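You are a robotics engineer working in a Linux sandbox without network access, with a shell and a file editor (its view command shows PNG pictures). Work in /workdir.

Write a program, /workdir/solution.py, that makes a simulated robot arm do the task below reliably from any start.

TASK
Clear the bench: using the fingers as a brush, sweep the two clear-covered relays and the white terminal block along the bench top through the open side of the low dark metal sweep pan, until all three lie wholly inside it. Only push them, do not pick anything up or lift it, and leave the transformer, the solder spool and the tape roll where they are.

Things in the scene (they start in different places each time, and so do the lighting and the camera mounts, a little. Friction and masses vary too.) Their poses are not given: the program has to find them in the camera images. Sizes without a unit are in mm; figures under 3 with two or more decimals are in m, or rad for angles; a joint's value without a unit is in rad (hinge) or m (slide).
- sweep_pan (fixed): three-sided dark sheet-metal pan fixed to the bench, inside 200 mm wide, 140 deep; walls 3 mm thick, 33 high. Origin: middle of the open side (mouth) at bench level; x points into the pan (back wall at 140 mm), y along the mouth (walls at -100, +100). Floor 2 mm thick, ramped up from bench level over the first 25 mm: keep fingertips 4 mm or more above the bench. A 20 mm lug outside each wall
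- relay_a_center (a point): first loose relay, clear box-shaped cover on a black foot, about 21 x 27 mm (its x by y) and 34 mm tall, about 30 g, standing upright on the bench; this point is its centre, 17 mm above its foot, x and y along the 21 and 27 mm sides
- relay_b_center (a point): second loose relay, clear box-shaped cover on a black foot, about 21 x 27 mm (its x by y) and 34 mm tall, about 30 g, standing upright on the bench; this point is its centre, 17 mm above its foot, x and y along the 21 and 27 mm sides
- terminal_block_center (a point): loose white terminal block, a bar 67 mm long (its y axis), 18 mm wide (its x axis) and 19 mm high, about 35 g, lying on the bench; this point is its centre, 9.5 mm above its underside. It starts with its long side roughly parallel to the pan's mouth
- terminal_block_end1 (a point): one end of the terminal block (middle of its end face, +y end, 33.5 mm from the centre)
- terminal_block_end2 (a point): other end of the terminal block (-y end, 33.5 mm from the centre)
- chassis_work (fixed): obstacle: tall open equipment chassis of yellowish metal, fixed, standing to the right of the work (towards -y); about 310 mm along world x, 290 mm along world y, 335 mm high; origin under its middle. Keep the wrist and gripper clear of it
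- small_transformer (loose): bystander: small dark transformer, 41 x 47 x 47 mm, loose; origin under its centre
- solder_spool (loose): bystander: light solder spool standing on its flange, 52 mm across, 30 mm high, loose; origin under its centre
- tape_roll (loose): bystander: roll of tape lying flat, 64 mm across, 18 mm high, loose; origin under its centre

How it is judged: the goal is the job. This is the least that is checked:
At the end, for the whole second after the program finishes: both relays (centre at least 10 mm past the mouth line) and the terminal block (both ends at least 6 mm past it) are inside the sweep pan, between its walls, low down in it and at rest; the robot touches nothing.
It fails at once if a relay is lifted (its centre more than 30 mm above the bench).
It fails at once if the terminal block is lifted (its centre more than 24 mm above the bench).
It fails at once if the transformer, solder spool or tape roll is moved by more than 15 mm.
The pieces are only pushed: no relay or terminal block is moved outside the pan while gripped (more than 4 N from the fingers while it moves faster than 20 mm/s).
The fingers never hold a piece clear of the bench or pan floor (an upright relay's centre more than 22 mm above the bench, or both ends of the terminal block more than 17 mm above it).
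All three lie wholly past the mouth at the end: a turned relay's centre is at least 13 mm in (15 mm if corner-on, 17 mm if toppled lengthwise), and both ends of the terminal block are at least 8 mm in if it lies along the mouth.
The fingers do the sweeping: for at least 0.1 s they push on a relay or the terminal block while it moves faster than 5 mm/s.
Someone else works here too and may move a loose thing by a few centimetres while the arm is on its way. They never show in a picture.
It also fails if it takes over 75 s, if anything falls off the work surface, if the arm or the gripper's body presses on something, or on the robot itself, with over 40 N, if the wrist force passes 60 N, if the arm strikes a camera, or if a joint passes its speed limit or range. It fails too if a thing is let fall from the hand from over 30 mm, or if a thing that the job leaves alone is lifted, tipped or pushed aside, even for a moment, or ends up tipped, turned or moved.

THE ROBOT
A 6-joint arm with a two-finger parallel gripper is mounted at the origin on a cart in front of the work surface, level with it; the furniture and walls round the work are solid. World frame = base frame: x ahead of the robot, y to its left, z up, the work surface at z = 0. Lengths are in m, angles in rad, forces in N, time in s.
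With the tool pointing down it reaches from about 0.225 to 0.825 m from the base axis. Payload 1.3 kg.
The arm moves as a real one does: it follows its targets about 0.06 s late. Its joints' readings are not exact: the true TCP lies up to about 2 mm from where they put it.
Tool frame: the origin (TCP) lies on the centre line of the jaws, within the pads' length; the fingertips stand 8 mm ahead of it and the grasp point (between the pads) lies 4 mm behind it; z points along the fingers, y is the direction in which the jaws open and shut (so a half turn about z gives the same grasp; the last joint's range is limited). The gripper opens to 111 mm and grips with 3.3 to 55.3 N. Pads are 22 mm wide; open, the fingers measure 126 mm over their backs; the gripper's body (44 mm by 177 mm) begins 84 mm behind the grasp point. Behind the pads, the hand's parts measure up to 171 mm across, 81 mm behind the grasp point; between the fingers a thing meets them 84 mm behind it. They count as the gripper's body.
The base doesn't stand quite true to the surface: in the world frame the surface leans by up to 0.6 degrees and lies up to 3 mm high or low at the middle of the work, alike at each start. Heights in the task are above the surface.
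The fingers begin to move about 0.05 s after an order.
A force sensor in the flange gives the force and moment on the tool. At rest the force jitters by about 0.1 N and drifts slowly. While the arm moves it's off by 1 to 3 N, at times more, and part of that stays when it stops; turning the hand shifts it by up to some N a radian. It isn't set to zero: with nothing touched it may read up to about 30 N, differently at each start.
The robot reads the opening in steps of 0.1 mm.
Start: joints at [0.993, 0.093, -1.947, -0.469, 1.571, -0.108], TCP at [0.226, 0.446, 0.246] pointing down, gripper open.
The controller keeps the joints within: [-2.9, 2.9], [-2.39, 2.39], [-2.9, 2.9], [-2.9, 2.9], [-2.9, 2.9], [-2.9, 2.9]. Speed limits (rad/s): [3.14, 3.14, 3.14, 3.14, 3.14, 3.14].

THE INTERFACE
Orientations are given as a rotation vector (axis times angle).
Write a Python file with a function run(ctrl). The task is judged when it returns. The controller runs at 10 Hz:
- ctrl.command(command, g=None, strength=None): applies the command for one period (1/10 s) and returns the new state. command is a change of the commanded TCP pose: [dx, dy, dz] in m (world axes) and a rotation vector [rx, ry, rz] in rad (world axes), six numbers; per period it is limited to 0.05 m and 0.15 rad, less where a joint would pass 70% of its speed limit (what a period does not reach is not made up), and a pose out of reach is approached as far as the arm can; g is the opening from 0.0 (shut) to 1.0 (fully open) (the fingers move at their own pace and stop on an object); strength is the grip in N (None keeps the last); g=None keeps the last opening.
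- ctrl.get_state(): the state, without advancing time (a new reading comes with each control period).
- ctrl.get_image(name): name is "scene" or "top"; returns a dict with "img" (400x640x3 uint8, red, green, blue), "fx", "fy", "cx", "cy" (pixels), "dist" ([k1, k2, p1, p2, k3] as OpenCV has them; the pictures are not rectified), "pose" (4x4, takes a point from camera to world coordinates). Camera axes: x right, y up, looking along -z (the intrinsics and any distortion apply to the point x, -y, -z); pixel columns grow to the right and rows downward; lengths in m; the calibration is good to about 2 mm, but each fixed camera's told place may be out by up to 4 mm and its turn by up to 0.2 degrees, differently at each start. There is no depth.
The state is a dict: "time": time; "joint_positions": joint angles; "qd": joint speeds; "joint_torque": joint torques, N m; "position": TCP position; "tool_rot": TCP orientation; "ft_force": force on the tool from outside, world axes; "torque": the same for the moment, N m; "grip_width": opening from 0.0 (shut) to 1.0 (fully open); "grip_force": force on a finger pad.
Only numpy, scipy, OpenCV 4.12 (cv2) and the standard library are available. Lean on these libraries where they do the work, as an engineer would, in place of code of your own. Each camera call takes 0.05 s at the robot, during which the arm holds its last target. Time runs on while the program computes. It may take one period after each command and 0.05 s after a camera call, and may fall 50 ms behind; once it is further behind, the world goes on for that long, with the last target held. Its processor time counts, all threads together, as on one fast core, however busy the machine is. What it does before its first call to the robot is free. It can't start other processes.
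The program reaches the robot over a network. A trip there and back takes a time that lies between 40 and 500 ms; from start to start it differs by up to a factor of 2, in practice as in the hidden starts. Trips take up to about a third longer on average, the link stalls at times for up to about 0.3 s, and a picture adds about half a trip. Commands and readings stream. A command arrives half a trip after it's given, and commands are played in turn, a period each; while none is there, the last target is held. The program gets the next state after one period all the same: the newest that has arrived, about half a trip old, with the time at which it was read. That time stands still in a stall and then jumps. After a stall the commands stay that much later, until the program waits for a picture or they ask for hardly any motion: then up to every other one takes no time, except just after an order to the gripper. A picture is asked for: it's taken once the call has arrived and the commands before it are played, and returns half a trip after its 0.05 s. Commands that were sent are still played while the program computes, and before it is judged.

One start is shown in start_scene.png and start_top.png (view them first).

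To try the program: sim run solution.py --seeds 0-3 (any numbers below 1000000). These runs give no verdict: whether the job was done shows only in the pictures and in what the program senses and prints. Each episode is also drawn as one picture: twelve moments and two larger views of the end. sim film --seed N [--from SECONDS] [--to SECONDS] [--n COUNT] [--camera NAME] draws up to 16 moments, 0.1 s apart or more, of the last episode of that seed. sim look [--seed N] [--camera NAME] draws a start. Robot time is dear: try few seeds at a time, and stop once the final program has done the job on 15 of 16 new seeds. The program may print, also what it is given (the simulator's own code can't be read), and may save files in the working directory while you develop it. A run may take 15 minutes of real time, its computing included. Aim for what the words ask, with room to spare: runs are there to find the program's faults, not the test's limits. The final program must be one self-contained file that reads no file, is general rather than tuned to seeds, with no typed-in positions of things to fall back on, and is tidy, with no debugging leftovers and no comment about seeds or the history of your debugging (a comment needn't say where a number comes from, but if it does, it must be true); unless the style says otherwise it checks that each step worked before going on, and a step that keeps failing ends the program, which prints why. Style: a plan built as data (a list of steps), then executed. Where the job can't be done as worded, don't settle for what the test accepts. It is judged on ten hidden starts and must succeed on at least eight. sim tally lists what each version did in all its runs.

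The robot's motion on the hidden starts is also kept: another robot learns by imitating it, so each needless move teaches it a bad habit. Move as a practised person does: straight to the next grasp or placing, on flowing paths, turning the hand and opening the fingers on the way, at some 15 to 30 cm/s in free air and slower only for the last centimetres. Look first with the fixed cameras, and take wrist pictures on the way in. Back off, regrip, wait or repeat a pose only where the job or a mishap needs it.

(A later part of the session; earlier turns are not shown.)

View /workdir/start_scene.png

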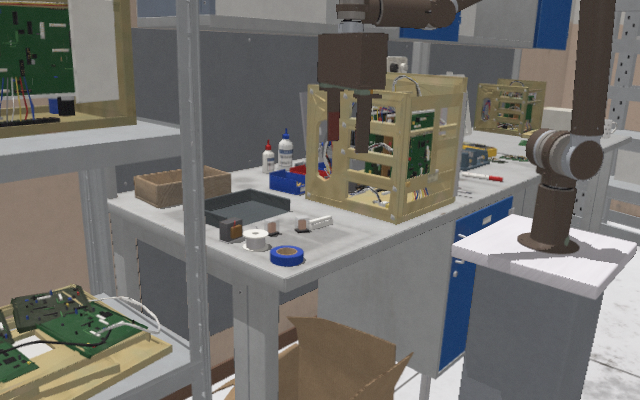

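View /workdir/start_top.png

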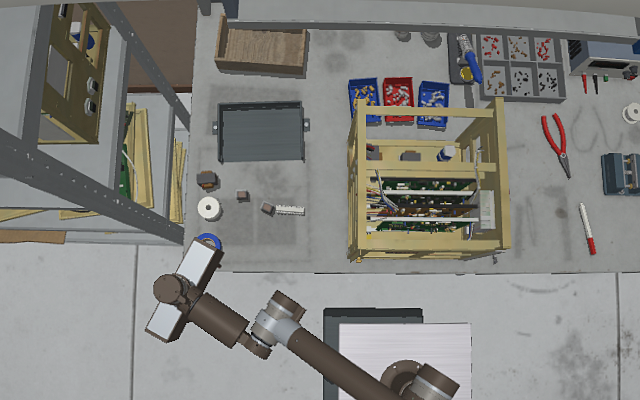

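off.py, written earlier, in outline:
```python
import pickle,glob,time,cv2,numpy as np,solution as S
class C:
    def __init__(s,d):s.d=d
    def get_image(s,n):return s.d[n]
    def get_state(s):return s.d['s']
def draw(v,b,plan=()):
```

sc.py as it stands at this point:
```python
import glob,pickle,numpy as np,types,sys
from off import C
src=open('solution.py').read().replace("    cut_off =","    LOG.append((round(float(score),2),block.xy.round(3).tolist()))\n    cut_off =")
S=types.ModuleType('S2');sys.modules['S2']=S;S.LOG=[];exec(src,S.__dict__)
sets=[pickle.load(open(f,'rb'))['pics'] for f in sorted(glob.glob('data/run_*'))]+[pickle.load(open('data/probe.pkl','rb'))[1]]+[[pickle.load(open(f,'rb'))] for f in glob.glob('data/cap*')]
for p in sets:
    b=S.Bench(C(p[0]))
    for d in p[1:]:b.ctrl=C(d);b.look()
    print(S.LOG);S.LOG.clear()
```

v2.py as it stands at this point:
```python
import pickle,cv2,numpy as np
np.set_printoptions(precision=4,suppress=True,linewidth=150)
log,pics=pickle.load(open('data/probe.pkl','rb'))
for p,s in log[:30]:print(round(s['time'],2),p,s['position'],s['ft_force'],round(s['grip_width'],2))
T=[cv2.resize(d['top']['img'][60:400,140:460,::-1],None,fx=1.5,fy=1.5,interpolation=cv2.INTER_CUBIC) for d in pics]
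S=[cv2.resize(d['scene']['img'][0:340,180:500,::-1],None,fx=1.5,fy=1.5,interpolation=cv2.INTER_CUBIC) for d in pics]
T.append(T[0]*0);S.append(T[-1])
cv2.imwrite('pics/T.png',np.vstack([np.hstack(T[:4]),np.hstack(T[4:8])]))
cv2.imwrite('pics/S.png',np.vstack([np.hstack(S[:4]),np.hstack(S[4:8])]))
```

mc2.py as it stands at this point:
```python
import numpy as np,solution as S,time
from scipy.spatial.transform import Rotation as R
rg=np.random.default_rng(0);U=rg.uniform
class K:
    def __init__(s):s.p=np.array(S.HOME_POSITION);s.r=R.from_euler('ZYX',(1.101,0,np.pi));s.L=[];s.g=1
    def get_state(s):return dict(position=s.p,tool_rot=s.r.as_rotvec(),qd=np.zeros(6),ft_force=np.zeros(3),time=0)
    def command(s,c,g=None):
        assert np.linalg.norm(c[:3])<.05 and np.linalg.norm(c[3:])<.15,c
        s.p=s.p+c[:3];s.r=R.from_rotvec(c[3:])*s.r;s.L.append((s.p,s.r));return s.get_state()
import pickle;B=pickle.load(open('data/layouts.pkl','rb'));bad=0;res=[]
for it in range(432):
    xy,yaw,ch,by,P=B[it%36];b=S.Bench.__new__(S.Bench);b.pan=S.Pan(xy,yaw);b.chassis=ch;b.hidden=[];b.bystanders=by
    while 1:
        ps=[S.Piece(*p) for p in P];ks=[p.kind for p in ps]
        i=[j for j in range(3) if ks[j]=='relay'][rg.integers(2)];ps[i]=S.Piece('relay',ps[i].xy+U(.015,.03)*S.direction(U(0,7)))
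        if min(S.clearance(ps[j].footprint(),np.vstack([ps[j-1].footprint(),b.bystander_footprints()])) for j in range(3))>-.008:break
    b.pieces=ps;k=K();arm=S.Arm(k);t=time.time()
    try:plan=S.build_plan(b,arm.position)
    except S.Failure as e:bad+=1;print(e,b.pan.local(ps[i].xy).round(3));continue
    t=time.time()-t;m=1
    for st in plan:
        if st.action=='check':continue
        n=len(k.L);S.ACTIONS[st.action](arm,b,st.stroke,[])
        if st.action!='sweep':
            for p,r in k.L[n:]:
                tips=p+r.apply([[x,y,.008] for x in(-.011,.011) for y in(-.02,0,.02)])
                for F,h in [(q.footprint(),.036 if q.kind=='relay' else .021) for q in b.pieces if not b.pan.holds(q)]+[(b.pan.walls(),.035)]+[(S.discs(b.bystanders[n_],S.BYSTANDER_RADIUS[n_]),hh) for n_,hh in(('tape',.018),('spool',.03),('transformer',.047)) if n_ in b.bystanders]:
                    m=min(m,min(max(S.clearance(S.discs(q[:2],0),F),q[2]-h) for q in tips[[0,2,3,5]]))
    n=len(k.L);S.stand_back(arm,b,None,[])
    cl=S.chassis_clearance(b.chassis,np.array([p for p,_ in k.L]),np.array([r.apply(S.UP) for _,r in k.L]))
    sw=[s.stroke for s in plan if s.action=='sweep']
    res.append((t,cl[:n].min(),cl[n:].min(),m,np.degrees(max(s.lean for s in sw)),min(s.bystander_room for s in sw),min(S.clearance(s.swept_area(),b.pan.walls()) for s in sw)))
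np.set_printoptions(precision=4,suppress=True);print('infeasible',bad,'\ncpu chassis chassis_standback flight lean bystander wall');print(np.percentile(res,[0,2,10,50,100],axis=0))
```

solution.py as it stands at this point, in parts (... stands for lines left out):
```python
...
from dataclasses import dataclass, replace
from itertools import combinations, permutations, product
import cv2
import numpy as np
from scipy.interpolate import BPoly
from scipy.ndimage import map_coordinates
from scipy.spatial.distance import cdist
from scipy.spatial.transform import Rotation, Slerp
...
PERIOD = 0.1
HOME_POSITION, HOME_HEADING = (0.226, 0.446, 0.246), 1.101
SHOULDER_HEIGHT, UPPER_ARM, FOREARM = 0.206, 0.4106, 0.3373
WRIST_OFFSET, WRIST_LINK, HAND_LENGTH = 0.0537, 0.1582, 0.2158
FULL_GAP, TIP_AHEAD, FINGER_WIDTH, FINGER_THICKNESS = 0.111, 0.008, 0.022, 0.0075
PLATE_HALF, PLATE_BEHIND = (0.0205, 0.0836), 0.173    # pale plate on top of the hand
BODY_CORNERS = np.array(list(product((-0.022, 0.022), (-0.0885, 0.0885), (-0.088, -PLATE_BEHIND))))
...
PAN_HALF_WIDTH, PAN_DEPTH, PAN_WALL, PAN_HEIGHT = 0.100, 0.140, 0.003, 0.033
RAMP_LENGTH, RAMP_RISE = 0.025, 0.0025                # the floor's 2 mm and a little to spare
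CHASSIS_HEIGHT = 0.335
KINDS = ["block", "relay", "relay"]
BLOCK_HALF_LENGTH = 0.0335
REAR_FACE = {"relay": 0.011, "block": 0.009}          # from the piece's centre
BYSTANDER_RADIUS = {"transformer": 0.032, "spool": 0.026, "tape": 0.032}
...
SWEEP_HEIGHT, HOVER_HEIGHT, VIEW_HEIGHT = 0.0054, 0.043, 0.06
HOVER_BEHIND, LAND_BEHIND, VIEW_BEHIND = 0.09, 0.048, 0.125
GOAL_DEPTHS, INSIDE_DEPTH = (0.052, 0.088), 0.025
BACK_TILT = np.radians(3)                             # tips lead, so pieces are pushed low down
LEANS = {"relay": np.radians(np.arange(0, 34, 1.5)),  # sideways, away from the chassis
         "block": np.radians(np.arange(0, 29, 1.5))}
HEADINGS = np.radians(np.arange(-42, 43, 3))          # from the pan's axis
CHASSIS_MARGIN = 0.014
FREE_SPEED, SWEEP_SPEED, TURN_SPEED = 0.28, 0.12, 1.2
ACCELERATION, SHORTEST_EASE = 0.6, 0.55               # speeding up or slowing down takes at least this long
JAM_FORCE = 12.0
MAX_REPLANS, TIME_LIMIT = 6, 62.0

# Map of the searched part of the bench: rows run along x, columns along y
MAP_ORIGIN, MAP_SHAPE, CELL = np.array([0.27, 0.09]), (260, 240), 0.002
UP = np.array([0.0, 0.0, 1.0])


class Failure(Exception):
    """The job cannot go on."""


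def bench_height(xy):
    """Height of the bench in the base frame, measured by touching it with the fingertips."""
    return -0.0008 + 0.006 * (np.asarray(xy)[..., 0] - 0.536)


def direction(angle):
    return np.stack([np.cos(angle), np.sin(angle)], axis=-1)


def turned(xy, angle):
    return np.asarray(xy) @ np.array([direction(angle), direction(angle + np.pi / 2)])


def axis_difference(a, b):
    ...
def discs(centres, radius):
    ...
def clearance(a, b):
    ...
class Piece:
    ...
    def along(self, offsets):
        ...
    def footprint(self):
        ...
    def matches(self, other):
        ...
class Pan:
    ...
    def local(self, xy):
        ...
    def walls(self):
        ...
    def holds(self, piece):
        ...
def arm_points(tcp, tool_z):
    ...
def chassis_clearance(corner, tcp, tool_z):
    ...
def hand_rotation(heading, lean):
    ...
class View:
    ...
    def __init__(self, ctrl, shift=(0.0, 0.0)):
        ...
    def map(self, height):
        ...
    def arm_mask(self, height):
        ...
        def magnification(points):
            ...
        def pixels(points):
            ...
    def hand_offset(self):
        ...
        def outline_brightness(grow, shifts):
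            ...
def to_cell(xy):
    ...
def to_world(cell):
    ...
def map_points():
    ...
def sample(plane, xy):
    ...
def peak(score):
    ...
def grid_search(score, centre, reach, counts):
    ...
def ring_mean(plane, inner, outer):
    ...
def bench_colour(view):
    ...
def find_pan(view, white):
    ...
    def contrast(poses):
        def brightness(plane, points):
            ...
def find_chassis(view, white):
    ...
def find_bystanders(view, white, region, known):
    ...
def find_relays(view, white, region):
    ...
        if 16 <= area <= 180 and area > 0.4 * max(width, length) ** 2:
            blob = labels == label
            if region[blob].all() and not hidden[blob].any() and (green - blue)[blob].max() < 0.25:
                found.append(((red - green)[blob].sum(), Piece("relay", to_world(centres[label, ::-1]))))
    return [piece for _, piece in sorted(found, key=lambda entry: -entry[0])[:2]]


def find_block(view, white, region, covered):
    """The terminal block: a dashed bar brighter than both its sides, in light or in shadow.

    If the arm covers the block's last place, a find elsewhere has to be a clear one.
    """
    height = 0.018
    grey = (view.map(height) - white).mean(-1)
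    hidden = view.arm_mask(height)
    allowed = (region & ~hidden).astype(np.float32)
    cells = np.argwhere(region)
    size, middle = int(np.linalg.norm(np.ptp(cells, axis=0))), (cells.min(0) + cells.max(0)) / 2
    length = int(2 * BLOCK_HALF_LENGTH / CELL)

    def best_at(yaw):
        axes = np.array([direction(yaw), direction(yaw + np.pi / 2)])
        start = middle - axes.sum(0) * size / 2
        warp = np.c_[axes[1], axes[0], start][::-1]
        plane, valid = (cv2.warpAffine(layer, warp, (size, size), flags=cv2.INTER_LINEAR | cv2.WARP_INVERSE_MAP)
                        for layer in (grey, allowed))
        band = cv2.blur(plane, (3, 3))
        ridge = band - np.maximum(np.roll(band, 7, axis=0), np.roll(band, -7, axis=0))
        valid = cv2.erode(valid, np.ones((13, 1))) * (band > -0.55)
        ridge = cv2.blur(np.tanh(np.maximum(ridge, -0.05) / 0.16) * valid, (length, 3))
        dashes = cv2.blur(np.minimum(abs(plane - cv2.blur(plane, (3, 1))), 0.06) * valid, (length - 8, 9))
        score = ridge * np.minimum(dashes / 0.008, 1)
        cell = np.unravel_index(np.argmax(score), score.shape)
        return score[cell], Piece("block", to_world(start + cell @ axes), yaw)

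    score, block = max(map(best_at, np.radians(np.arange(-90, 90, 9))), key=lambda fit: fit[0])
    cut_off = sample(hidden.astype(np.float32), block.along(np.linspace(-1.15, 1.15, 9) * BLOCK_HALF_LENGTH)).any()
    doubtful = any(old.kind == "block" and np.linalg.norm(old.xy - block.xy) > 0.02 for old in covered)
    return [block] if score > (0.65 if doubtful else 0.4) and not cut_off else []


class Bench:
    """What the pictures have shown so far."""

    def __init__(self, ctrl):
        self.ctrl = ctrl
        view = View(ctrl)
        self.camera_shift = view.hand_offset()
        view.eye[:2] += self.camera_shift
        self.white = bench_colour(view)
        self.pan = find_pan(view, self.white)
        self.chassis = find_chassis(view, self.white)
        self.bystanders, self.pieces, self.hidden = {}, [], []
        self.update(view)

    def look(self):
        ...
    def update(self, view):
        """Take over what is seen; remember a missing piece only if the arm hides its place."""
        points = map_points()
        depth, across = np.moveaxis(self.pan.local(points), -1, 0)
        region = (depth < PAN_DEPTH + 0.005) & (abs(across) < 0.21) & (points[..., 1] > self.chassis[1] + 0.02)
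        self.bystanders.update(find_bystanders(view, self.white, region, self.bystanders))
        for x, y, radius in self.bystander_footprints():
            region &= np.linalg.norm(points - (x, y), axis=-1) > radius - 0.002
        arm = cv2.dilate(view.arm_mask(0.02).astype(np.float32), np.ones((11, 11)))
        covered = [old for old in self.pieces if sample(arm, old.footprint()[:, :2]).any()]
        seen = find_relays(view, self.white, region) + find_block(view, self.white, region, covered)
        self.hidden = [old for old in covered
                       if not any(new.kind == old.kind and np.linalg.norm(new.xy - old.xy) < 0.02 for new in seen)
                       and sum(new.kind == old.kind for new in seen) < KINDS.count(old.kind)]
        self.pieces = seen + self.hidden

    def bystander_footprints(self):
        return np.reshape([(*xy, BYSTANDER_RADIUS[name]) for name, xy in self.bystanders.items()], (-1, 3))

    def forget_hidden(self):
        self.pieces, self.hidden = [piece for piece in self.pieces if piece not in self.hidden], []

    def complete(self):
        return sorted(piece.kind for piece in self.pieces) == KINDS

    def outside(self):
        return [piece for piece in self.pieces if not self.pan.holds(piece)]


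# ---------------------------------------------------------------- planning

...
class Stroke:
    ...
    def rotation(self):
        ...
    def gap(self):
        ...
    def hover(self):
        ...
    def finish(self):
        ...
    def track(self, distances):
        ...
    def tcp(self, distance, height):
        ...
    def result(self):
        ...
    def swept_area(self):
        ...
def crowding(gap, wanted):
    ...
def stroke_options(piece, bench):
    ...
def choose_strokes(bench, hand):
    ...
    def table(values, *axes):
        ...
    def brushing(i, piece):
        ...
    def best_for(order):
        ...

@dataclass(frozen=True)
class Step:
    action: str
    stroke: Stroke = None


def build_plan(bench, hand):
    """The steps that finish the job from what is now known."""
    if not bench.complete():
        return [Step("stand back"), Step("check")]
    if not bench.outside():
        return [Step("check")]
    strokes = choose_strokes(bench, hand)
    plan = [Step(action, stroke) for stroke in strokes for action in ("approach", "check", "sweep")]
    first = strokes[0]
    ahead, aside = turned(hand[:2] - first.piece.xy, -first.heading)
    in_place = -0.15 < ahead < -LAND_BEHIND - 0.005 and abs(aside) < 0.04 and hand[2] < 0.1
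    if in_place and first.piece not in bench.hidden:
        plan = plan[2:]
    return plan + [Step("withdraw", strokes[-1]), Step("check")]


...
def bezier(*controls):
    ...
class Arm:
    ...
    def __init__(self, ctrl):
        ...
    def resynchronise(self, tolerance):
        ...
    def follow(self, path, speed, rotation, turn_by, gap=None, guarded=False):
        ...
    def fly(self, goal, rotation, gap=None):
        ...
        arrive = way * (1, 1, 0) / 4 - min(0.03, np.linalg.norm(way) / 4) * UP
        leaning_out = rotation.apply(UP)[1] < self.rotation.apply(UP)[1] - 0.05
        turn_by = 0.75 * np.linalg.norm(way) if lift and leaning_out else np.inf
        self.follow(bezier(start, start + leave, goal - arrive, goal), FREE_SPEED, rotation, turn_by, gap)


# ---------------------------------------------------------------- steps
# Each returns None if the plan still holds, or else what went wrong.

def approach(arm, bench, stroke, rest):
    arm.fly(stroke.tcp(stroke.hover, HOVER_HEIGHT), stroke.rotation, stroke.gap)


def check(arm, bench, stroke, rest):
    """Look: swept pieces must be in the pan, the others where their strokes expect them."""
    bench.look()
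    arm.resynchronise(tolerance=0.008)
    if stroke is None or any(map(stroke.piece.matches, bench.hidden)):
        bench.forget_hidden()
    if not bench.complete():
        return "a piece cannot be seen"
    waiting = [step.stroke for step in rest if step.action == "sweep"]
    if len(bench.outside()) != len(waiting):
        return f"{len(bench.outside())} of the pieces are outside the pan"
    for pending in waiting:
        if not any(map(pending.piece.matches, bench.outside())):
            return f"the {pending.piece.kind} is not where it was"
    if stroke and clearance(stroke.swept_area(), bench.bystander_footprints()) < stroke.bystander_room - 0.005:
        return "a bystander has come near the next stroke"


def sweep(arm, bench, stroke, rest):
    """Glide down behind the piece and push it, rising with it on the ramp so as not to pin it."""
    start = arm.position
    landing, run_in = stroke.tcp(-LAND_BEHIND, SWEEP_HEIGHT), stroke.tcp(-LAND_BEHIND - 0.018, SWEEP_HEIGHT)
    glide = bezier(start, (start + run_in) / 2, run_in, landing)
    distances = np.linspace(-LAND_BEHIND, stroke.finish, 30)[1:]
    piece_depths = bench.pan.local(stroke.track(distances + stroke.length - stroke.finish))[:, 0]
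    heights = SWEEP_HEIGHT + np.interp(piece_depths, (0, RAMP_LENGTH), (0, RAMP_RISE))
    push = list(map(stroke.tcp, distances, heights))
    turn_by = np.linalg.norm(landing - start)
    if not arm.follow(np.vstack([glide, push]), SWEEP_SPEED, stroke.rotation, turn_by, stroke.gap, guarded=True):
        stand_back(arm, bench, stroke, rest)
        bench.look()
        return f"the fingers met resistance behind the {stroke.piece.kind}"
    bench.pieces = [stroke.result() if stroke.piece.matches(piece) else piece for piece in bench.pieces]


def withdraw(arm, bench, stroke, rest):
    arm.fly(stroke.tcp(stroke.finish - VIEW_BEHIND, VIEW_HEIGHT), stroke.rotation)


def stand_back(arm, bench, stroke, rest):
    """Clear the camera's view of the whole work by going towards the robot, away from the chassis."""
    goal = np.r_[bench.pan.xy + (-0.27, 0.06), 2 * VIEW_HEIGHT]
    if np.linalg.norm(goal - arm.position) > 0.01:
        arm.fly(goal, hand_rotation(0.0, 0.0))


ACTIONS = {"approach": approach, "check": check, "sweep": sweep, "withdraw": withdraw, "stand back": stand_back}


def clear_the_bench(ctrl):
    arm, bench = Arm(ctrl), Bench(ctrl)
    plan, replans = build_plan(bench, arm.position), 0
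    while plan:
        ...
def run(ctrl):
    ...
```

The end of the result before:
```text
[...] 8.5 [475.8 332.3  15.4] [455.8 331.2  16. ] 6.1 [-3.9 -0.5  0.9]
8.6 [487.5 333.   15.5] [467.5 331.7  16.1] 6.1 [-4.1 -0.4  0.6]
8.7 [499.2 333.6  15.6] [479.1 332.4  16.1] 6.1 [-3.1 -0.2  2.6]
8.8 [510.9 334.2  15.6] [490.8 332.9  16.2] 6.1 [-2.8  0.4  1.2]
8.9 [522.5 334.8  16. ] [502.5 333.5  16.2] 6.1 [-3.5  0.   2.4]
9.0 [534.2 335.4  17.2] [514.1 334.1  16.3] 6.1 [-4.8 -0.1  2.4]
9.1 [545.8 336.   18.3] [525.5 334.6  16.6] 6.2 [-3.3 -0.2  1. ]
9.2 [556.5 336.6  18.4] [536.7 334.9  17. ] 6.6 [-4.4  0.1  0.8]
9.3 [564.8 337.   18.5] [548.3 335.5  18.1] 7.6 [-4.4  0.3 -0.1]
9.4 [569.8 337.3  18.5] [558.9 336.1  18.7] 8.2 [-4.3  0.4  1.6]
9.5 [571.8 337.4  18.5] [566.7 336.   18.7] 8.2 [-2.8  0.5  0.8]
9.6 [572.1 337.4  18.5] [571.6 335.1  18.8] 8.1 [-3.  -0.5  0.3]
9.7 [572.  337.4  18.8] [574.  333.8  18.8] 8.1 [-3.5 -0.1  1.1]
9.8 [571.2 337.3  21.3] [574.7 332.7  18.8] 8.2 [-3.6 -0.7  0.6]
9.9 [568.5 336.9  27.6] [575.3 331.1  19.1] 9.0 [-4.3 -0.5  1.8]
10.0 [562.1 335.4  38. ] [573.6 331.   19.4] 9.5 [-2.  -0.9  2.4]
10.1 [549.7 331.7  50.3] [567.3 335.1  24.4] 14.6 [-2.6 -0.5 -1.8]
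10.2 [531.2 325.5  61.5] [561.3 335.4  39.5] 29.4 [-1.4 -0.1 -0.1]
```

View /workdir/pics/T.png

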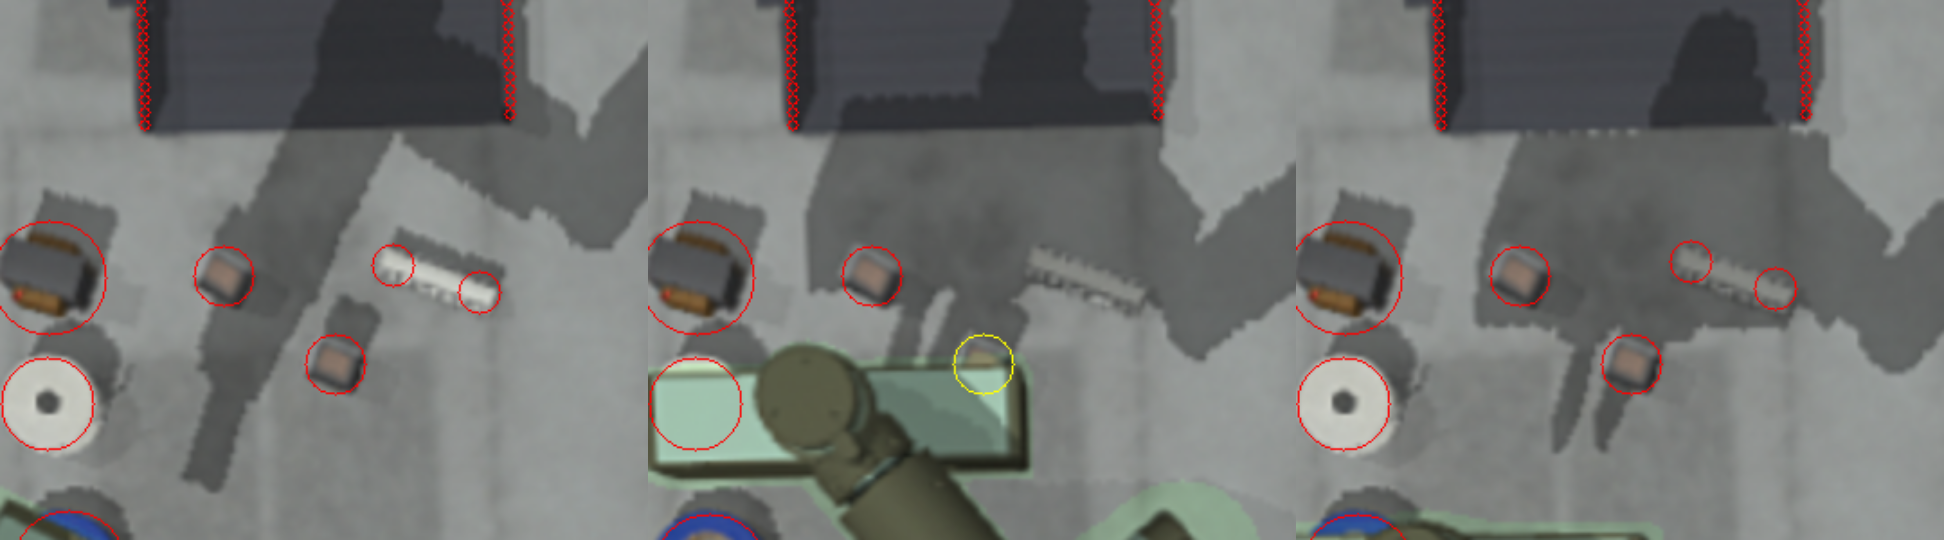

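```bash
cd /workdir; sed -i 's/^    d=dict(top=cam(p),s=d0\[.s.\]);plan=()/&;pickle.dump(d,open("data\/look_"+f[6:8]+".pkl","wb"))/' lk.py; python3 lk.py >/dev/null
cat > bt.py <<'E'
import glob,pickle,cv2,numpy as np,solution as S
from off import C
from solution import *
cases=[]
orig=S.find_block
def spy(v,w,r,c):
    cases.append([v,w,r.copy()]);return orig(v,w,r,c)
S.find_block=spy
sets=[pickle.load(open(f,'rb'))['pics'] for f in sorted(glob.glob('data/run_*'))]+[pickle.load(open('data/probe.pkl','rb'))[1]]+[[pickle.load(open(f,'rb'))] for f in sorted(glob.glob('data/look_*'))]
for p in sets:
    for i,d in enumerate(p):
        if i==0:b=S.Bench(C(d))
        else:b.ctrl=C(d);b.look()
        k=[q for q in b.pieces if q.kind=='block']
        if k:last=k[0]
        cases[-1]+=[last,last in b.hidden]
def maps(view,white,region,mode,tex):
    grey=(view.map(.018)-white).mean(-1);allowed=(region&~view.arm_mask(.018)).astype('f4')
    cells=np.argwhere(region);size,middle=int(np.linalg.norm(np.ptp(cells,axis=0))),(cells.min(0)+cells.max(0))/2
    for yaw in np.radians(np.arange(-90,90,9)):
        axes=np.array([direction(yaw),direction(yaw+np.pi/2)]);start=middle-axes.sum(0)*size/2;warp=np.c_[axes[1],axes[0],start][::-1]
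        plane,valid=(cv2.warpAffine(l,warp,(size,size),flags=cv2.INTER_LINEAR|cv2.WARP_INVERSE_MAP) for l in(grey,allowed))
        band=cv2.blur(plane,(3,3));valid=cv2.erode(valid,np.ones((13,1)))*(band>-.55)
        fl=band if mode==0 else cv2.erode(cv2.blur(plane,(3,1)),np.ones((5,1)))
        o=7 if mode==0 else 5
        ridge=band-np.maximum(np.roll(fl,o,0),np.roll(fl,-o,0))
        ridge=cv2.blur(np.tanh(np.maximum(ridge,-.05)/.16)*valid,(33,3))
        hp=np.minimum(abs(plane-cv2.blur(plane,(3,1))),.06)*valid
        if tex[0]==0:d=cv2.blur(hp,(25,9))
        else:
            h=cv2.blur(np.minimum(abs(plane-cv2.blur(plane,(3,1))),.06),(25,3));d=np.sqrt(abs(np.roll(h,3,0)*np.roll(h,-3,0)))
        sc=ridge*np.minimum(d/tex[1],1);idx=np.argwhere(sc>.1)
        yield sc[sc>.1],to_world(start+idx@axes)
np.set_printoptions(precision=2,suppress=True,linewidth=170)
for mode in(0,1):
  for tex in((0,.008),(0,.014),(0,.02),(1,.012),(1,.02)):
    T=[];F=[];E=[]
    for v,w,r,blk,hid in cases:
        s,xy=map(np.concatenate,zip(*maps(v,w,r,mode,tex)));d=np.linalg.norm(xy-blk.xy,axis=1)
        F.append(s[d>.045].max(initial=0))
        if not hid:T.append(s[d<.008].max(initial=0));E.append(d[np.argmax(s)]*1e3 if len(s) else 99)
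    print(mode,tex,'true',np.sort(T)[:6],'false',np.sort(F)[-6:],'shift',np.percentile(E,[50,90,98,100]))
E
python3 bt.py
```

```text
0 (0, 0.008) true [0.36 0.64 0.68 0.69 0.69 0.69] false [0.73 0.73 0.75 0.78 0.79 0.83] shift [ 0.   0.   0.  82.1]
0 (0, 0.014) true [0.36 0.62 0.65 0.65 0.65 0.68] false [0.69 0.7  0.71 0.71 0.75 0.82] shift [ 0.    2.83 16.38 80.82]
0 (0, 0.02) true [0.25 0.43 0.48 0.48 0.48 0.55] false [0.48 0.51 0.52 0.56 0.61 0.62] shift [ 2.5  12.17 24.01 80.82]
0 (1, 0.012) true [0.36 0.64 0.68 0.69 0.69 0.69] false [0.73 0.73 0.75 0.78 0.79 0.83] shift [ 0.    0.   12.9  84.74]
0 (1, 0.02) true [0.3  0.61 0.65 0.65 0.65 0.68] false [0.7  0.71 0.71 0.71 0.71 0.77] shift [ 0.    2.83  8.   91.21]
1 (0, 0.008) true [0.78 0.8  0.8  0.8  0.8  0.8 ] false [0.74 0.74 0.78 0.8  0.82 0.92] shift [ 0.    2.    2.83 99.86]
1 (0, 0.014) true [0.76 0.76 0.76 0.76 0.8  0.8 ] false [0.72 0.72 0.72 0.76 0.78 0.91] shift [ 0.    2.83 15.9  20.68]
1 (0, 0.02) true [0.53 0.56 0.56 0.56 0.57 0.58] false [0.52 0.53 0.57 0.57 0.64 0.68] shift [ 2.83 12.17 16.45 24.62]
1 (1, 0.012) true [0.78 0.8  0.8  0.8  0.8  0.8 ] false [0.74 0.75 0.78 0.8  0.82 0.92] shift [ 0.    2.   11.21 99.86]
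1 (1, 0.02) true [0.74 0.75 0.76 0.76 0.76 0.76] false [0.71 0.71 0.72 0.72 0.72 0.86] shift [0.   2.83 7.83 8.  ]
```

```bash
cd /workdir; python3 - <<'E'
src=open('bt.py').read();exec(src[:src.index('for mode in(0,1)')])
L=[]
for v,w,r,blk,hid in cases:
    s,xy=map(np.concatenate,zip(*maps(v,w,r,1,(0,.008))));d=np.linalg.norm(xy-blk.xy,axis=1);s=s*(d>.045)
    if len(s):L.append((s.max(),xy[s.argmax()],v))
L.sort(key=lambda e:-e[0]);o=[]
for s,xy,v in L[:24]:
    im=np.pad((np.exp(v.map(.018))-8).clip(0,255).astype('u1'),((30,30),(30,30),(0,0)));i,j=to_cell(xy).astype(int)
    im=cv2.resize(im[i:i+60,j:j+60][::-1,::-1,::-1],(300,300),interpolation=cv2.INTER_NEAREST);cv2.putText(im,'%.2f'%s,(5,25),0,.8,(0,0,255),2);cv2.circle(im,(150,150),3,(0,0,255));o.append(im)
cv2.imwrite('pics/T.png',np.vstack([np.hstack(o[i:i+6]) for i in range(0,24,6)]))
E
```

View /workdir/pics/T.png

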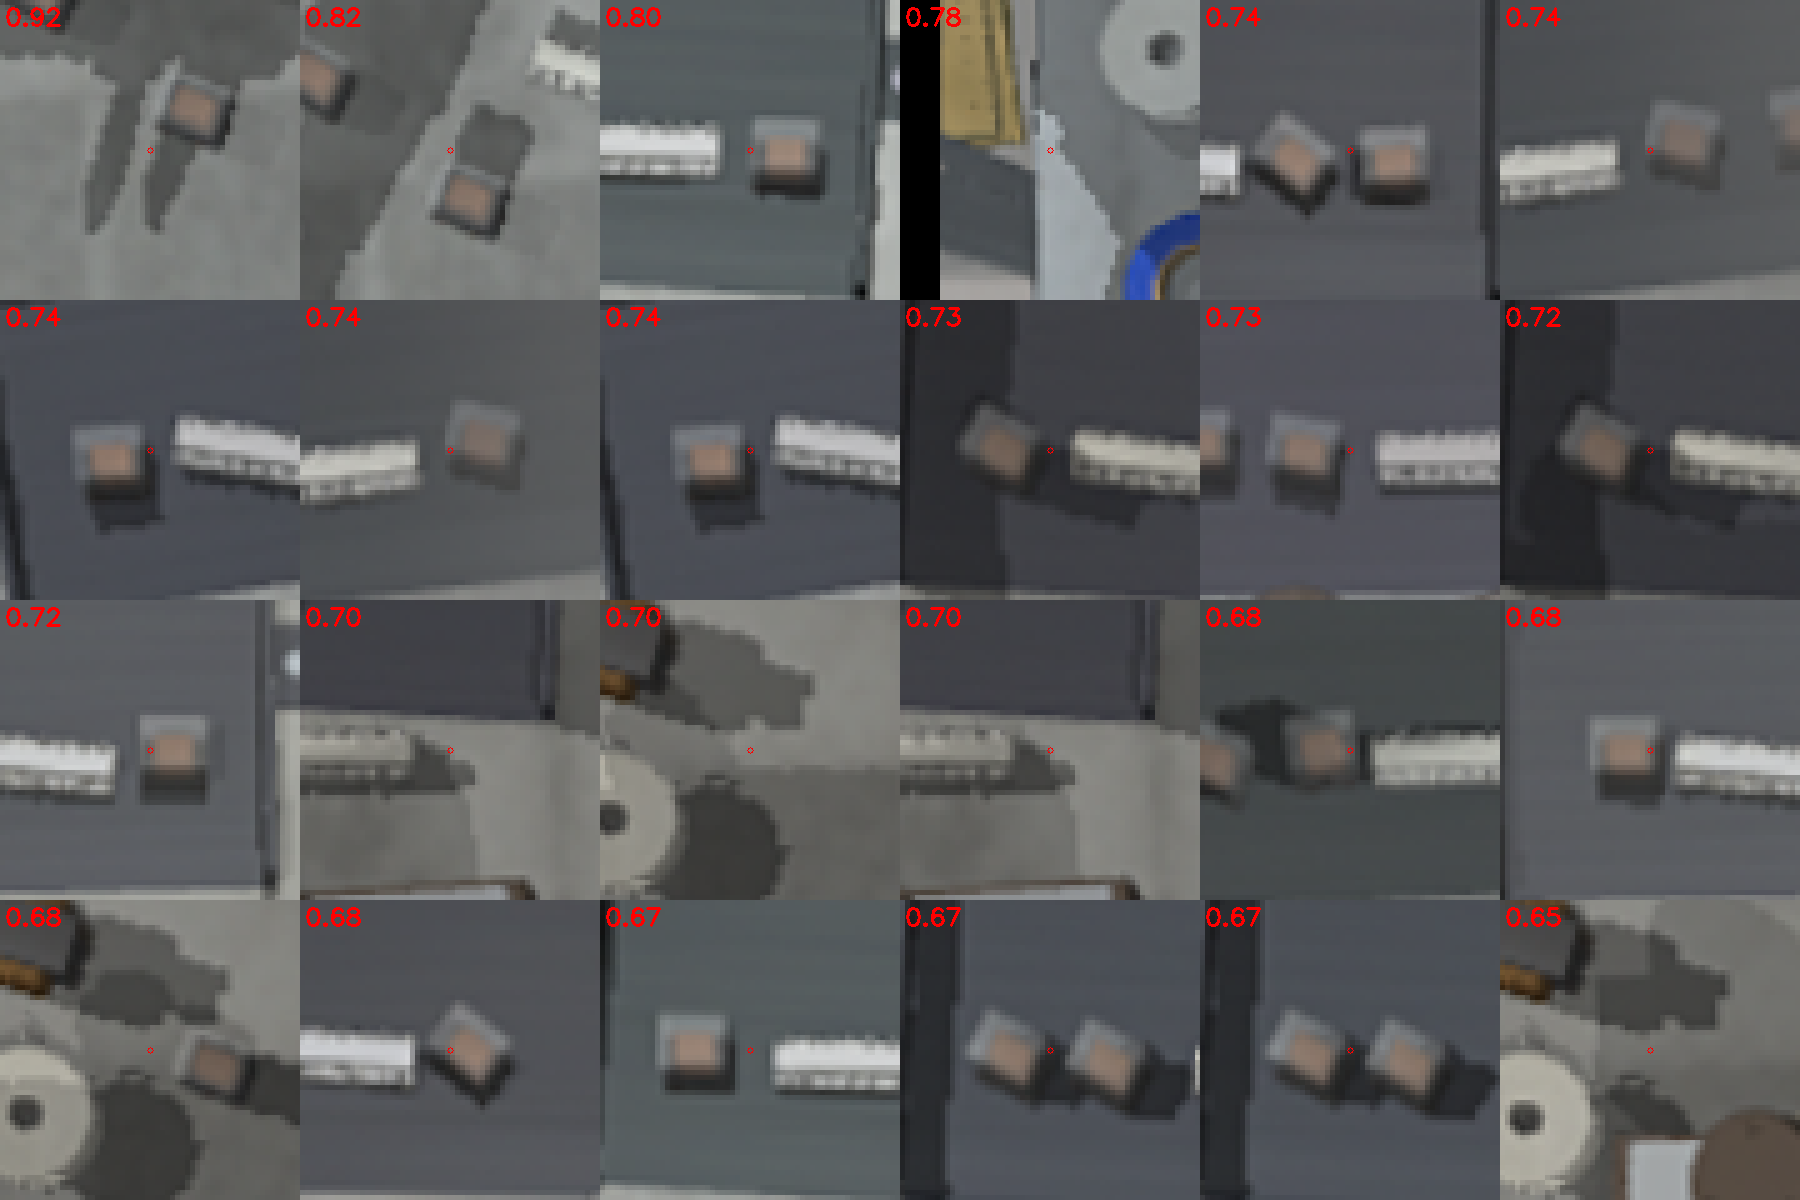

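```bash
cd /workdir; python3 - <<'E'
s=open('solution.py').read()
def rep(a,b):
    global s
    assert a in s,a
    s=s.replace(a,b)
def between(a,b,new):
    global s
    i=s.index(a);j=s.index(b,i);s=s[:i]+new+s[j:]
between("def find_block(","class Bench:",'''def find_block(view, white, region, relays, known):
    """The terminal block: a dashed bar brighter than its own edges and the bench on both sides.

    Lit strips between shadows look much the same, so a find near its known place is preferred.
    """
    height = 0.018
    grey = (view.map(height) - white).mean(-1)
    hidden = view.arm_mask(height)
    for relay in relays:
        region = region & (np.linalg.norm(map_points() - relay.xy, axis=-1) > 0.008)
    allowed = (region & ~hidden).astype(np.float32)
    cells = np.argwhere(region)
    size, middle = int(np.linalg.norm(np.ptp(cells, axis=0))), (cells.min(0) + cells.max(0)) / 2
    length = int(2 * BLOCK_HALF_LENGTH / CELL)

    def above_flanks(band, flank, rows):
        excess = band - np.maximum(np.roll(flank, rows, axis=0), np.roll(flank, -rows, axis=0))
        return np.tanh(np.maximum(excess, -0.05) / 0.16)

    fits = []
    for yaw in np.radians(np.arange(-90, 90, 9)):
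        axes = np.array([direction(yaw), direction(yaw + np.pi / 2)])
        start = middle - axes.sum(0) * size / 2
        warp = np.c_[axes[1], axes[0], start][::-1]
        plane, valid = (cv2.warpAffine(layer, warp, (size, size), flags=cv2.INTER_LINEAR | cv2.WARP_INVERSE_MAP)
                        for layer in (grey, allowed))
        smooth, band = cv2.blur(plane, (3, 1)), cv2.blur(plane, (3, 3))
        valid = cv2.erode(valid, np.ones((13, 1))) * (band > -0.55)
        ridge = (above_flanks(band, band, 7) + above_flanks(band, cv2.erode(smooth, np.ones((5, 1))), 5)) / 2
        dashes = cv2.blur(np.minimum(abs(plane - smooth), 0.06) * valid, (length - 8, 9))
        score = cv2.blur(ridge * valid, (length, 3)) * np.minimum(dashes / 0.009, 1)
        for cell in np.argwhere((score > 0.35) & (score == cv2.dilate(score, np.ones((15, length))))):
            block = Piece("block", to_world(start + cell @ axes), yaw)
            expected = not known or distance_to_kin(block, known) < 0.03
            fits.append((score[tuple(cell)] - (0 if expected else 0.3), block))
    score, block = max(fits, key=lambda fit: fit[0], default=(0, None))
    if score < 0.42:
        return []
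    cut_off = sample(hidden.astype(np.float32), block.along(np.linspace(-1.15, 1.15, 9) * BLOCK_HALF_LENGTH)).any()
    return [] if cut_off else [block]


def distance_to_kin(piece, others):
    return min((np.linalg.norm(piece.xy - other.xy) for other in others if other.kind == piece.kind), default=np.inf)


''')
rep('''        self.bystanders, self.pieces, self.hidden = {}, [], []
''','''        self.bystanders, self.pieces = {}, []
        self.unseen = []                              # pieces known only from before the last picture
        self.surveyed = False                         # the arm has stood back for a look since the last stroke
''')
rep('"""Take over what is seen; remember a missing piece only if the arm hides its place."""','"""Take over what is seen, and remember the pieces that the arm or its shadow hides."""')
between("        arm = cv2.dilate(view.arm_mask(0.02)","    def bystander_footprints",'''        seen = find_relays(view, self.white, region)
        seen += find_block(view, self.white, region, seen, [old for old in self.pieces if old.kind == "block"])
        self.unseen = []
        for old in sorted(self.pieces, key=lambda old: -distance_to_kin(old, seen)):
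            if sum(piece.kind == old.kind for piece in seen + self.unseen) < KINDS.count(old.kind):
                self.unseen.append(old)
        self.pieces = seen + self.unseen

''')
between("    def forget_hidden","    def outside",'''    def accounted_for(self):
        """All three pieces are known, and those thought to be in the pan are seen there."""
        return len(self.pieces) == len(KINDS) and not any(map(self.pan.holds, self.unseen))

''')
rep('''class Failure(Exception):
    """The job cannot go on."""
''','''class Failure(Exception):
    """The job cannot go on."""


class Setback(Exception):
    """The plan no longer fits what is seen."""


class LostTrack(Setback):
    """A clear view is needed before planning again."""
''')
rep('''def build_plan(bench, hand):''','''RECOVERY = (Step("stand back"), Step("survey"))


def build_plan(bench, hand):''')
rep('''    if not bench.complete():
        return [Step("stand back"), Step("check")]
''','''    if not bench.accounted_for():
        return list(RECOVERY)
''')
rep("first.piece not in bench.hidden","first.piece not in bench.unseen")
rep("# Each returns None if the plan still holds, or else what went wrong.","# Each is given the rest of the plan, and raises a Setback if the plan no longer holds.")
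between("def check(","def sweep(",'''def check(arm, bench, stroke, rest):
    """Look: swept pieces must be in the pan, the others where their strokes expect them."""
    bench.look()
    arm.resynchronise(tolerance=0.008)
    if not bench.accounted_for():
        raise LostTrack("a swept piece cannot be seen")
    if stroke and not bench.surveyed and any(map(stroke.piece.matches, bench.unseen)):
        raise LostTrack(f"the next {stroke.piece.kind} cannot be seen")
    waiting = [step.stroke for step in rest if step.action == "sweep"]
    if len(bench.outside()) != len(waiting):
        raise Setback(f"{len(bench.outside())} of the pieces are outside the pan, not {len(waiting)}")
    for pending in waiting:
        if not any(map(pending.piece.matches, bench.outside())):
            raise Setback(f"the {pending.piece.kind} is not where it was")
    if stroke and clearance(stroke.swept_area(), bench.bystander_footprints()) < stroke.bystander_room - 0.005:
        raise Setback("a bystander has come near the next stroke")


''')
between("    if not arm.follow(np.vstack([glide","def withdraw",'''    bench.surveyed = False
    if not arm.follow(np.vstack([glide, push]), SWEEP_SPEED, stroke.rotation, turn_by, stroke.gap, guarded=True):
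        raise LostTrack(f"the fingers met resistance behind the {stroke.piece.kind}")
    bench.pieces = [stroke.result() if stroke.piece.matches(piece) else piece for piece in bench.pieces]


''')
between("ACTIONS = {","    depths = ",'''def survey(arm, bench, stroke, rest):
    """Look with a clear view, and plan the rest of the job from it."""
    bench.look()
    if not bench.accounted_for():
        raise LostTrack("a piece cannot be seen, even with the arm out of the way")
    bench.surveyed = True
    rest[:] = build_plan(bench, arm.position)


ACTIONS = {"approach": approach, "check": check, "sweep": sweep, "withdraw": withdraw,
           "stand back": stand_back, "survey": survey}


def clear_the_bench(ctrl):
    arm, bench = Arm(ctrl), Bench(ctrl)
    plan, setbacks = build_plan(bench, arm.position), 0
    while plan:
        if ctrl.get_state()["time"] > TIME_LIMIT:
            raise Failure("time has run out")
        step = plan.pop(0)
        try:
            ACTIONS[step.action](arm, bench, step.stroke, plan)
        except Setback as setback:
            setbacks += 1
            if setbacks > MAX_SETBACKS:
                raise Failure(setback) from None
            print(f"Planning again: {setback}.")
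            plan = list(RECOVERY) if isinstance(setback, LostTrack) else build_plan(bench, arm.position)
''')
rep("MAX_REPLANS,","MAX_SETBACKS,")
open('solution.py','w').write(s)
E
sed -i 's/b\.hidden/b.unseen/g' off.py mc2.py
cat > reg.py <<'E'
import glob,pickle,numpy as np,types,sys,time
from off import C
src=open('solution.py').read().replace("    if score < 0.42:","    LOG.append((round(float(score),2),round(float(max([s for s,b in fits if np.linalg.norm(b.xy-block.xy)>.03],default=0)),2)))\n    if score < 0.42:")
S=types.ModuleType('S2');sys.modules['S2']=S;S.LOG=[];exec(src,S.__dict__)
for f in sorted(glob.glob('data/run_*'))+['data/probe.pkl']:
    L=pickle.load(open(f,'rb'));p=L['pics'] if 'run' in f else L[1];b=S.Bench(C(p[0]));o=[]
    for d in p[1:]:
        t=time.time();b.ctrl=C(d);b.look();t=time.time()-t;k=[q for q in b.pieces if q.kind=='block'][0];o.append((k.xy*1e3).round().astype(int).tolist()+[q.kind[0] for q in b.unseen])
    print(f[5:],S.LOG,o,round(t,2));S.LOG.clear()
B=pickle.load(open('data/layouts.pkl','rb'));e=[]
for f,l in zip(sorted(glob.glob('data/look_*')),B):
    b=S.Bench(C(pickle.load(open(f,'rb'))));e.append(round(1e3*np.linalg.norm(b.pieces[-1].xy-l[4][-1][1])))
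print(S.LOG,e)
E
python3 reg.py
```

```text
run_207131.pkl [(0.96, 0.78), (0.6, 0.25), (0.91, 0.41)] [[488, 265, 'r'], [486, 266]] 0.13
run_210923.pkl [(0.94, 0.0), (0.94, 0.0), (0.94, 0.0), (0.7, 0.15), (1.0, 0.28)] [[433, 325], [433, 325], [594, 334], [594, 334]] 0.11
run_216521.pkl [(0.74, 0.0), (0.74, 0.0), (0.7, 0.09), (1.0, 0.09), (1.0, 0.1)] [[447, 404], [618, 386], [618, 386], [618, 386]] 0.09
run_217503.pkl [(0.97, 0.39), (0.97, 0.06), (0.97, 0.07), (0.7, 0.17), (1.0, 0.19)] [[428, 329], [428, 329], [591, 339], [591, 339]] 0.13
run_220064.pkl [(0.88, 0.37), (0.88, 0.06), (0.88, 0.0), (0.7, 0.16), (1.0, 0.17)] [[459, 397, 'r'], [459, 397], [591, 366], [591, 366]] 0.12
run_220669.pkl [(0.94, 0.44), (0.95, 0.14), (0.92, 0.0), (0.7, 0.24), (1.0, 0.24)] [[438, 338], [447, 331], [615, 389], [615, 389]] 0.13
run_223705.pkl [(0.96, 0.6), (0.96, 0.28), (0.93, 0.19), (0.68, 0.24), (0.98, 0.19), (0.98, 0.4), (0.98, 0.2), (0.7, 0.24), (1.0, 0.15)] [[468, 333], [468, 335], [545, 329], [547, 329, 'r'], [545, 329], [547, 329, 'r'], [615, 338], [615, 338]] 0.12
run_225187.pkl [(0.74, 0.37), (0.74, 0.07), (0.75, 0.07), (0.7, 0.11), (1.0, 0.11)] [[491, 278], [491, 278], [611, 292], [611, 292]] 0.12
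run_225470.pkl [(0.93, 0.0), (0.9, 0.16), (0.9, 0.16), (0.93, 0.0), (0.7, 0.13)] [[460, 281], [460, 281], [460, 281], [601, 281]] 0.12
run_240971.pkl [(0.95, 0.37), (0.95, 0.06), (0.36, 0.0), (0.95, 0.07), (0.7, 0.12)] [[421, 273], [421, 273, 'b'], [421, 273], [594, 284]] 0.11
run_241093.pkl [(0.9, 0.44), (0.9, 0.12), (0.9, 0.12), (0.9, 0.12), (0.7, 0.42)] [[459, 268], [459, 268], [459, 268], [605, 309]] 0.1
run_242845.pkl [(0.91, 0.0), (0.91, 0.0), (0.91, 0.0), (0.7, 0.1), (1.0, 0.1)] [[478, 335], [478, 335], [621, 330], [621, 330]] 0.12
run_246516.pkl [(0.96, 0.42), (0.96, 0.06), (0.96, 0.22), (0.96, 0.07), (0.7, 0.22)] [[444, 261], [444, 261], [444, 261], [602, 305]] 0.1
probe.pkl [(0.93, 0.0), (0.9, 0.17), (0.9, 0.16), (0.9, 0.16), (0.07, 0.0), (0.08, 0.0), (0.46, 0.19)] [[460, 281, 'r', 'r'], [460, 281], [460, 281], [460, 281, 'b'], [460, 281, 'b'], [460, 281, 'b', 'r']] 0.12
[(0.97, 0.42), (0.96, 0.38), (0.75, 0.4), (0.95, 0.51), (0.71, 0.0), (0.97, 0.52), (0.97, 0.39), (0.96, 0.39), (0.97, 0.36), (0.98, 0.42), (0.93, 0.0), (0.96, 0.0), (0.81, 0.0), (0.9, 0.46), (0.85, 0.0), (0.87, 0.4), (0.95, 0.0), (0.91, 0.41), (0.91, 0.0), (0.96, 0.39), (0.9, 0.42), (0.93, 0.49), (0.86, 0.0), (0.94, 0.43), (0.97, 0.37), (0.95, 0.41), (0.86, 0.39), (0.95, 0.36), (0.91, 0.4), (0.91, 0.44), (0.93, 0.48), (0.81, 0.41), (0.98, 0.36), (0.89, 0.37), (0.93, 0.38), (0.96, 0.39)] [0, 0, 2, 0, 0, 0, 0, 0, 0, 0, 0, 0, 3, 0, 0, 0, 0, 2, 0, 0, 0, 0, 0, 0, 0, 0, 0, 0, 0, 0, 0, 0, 0, 0, 0, 0]
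```

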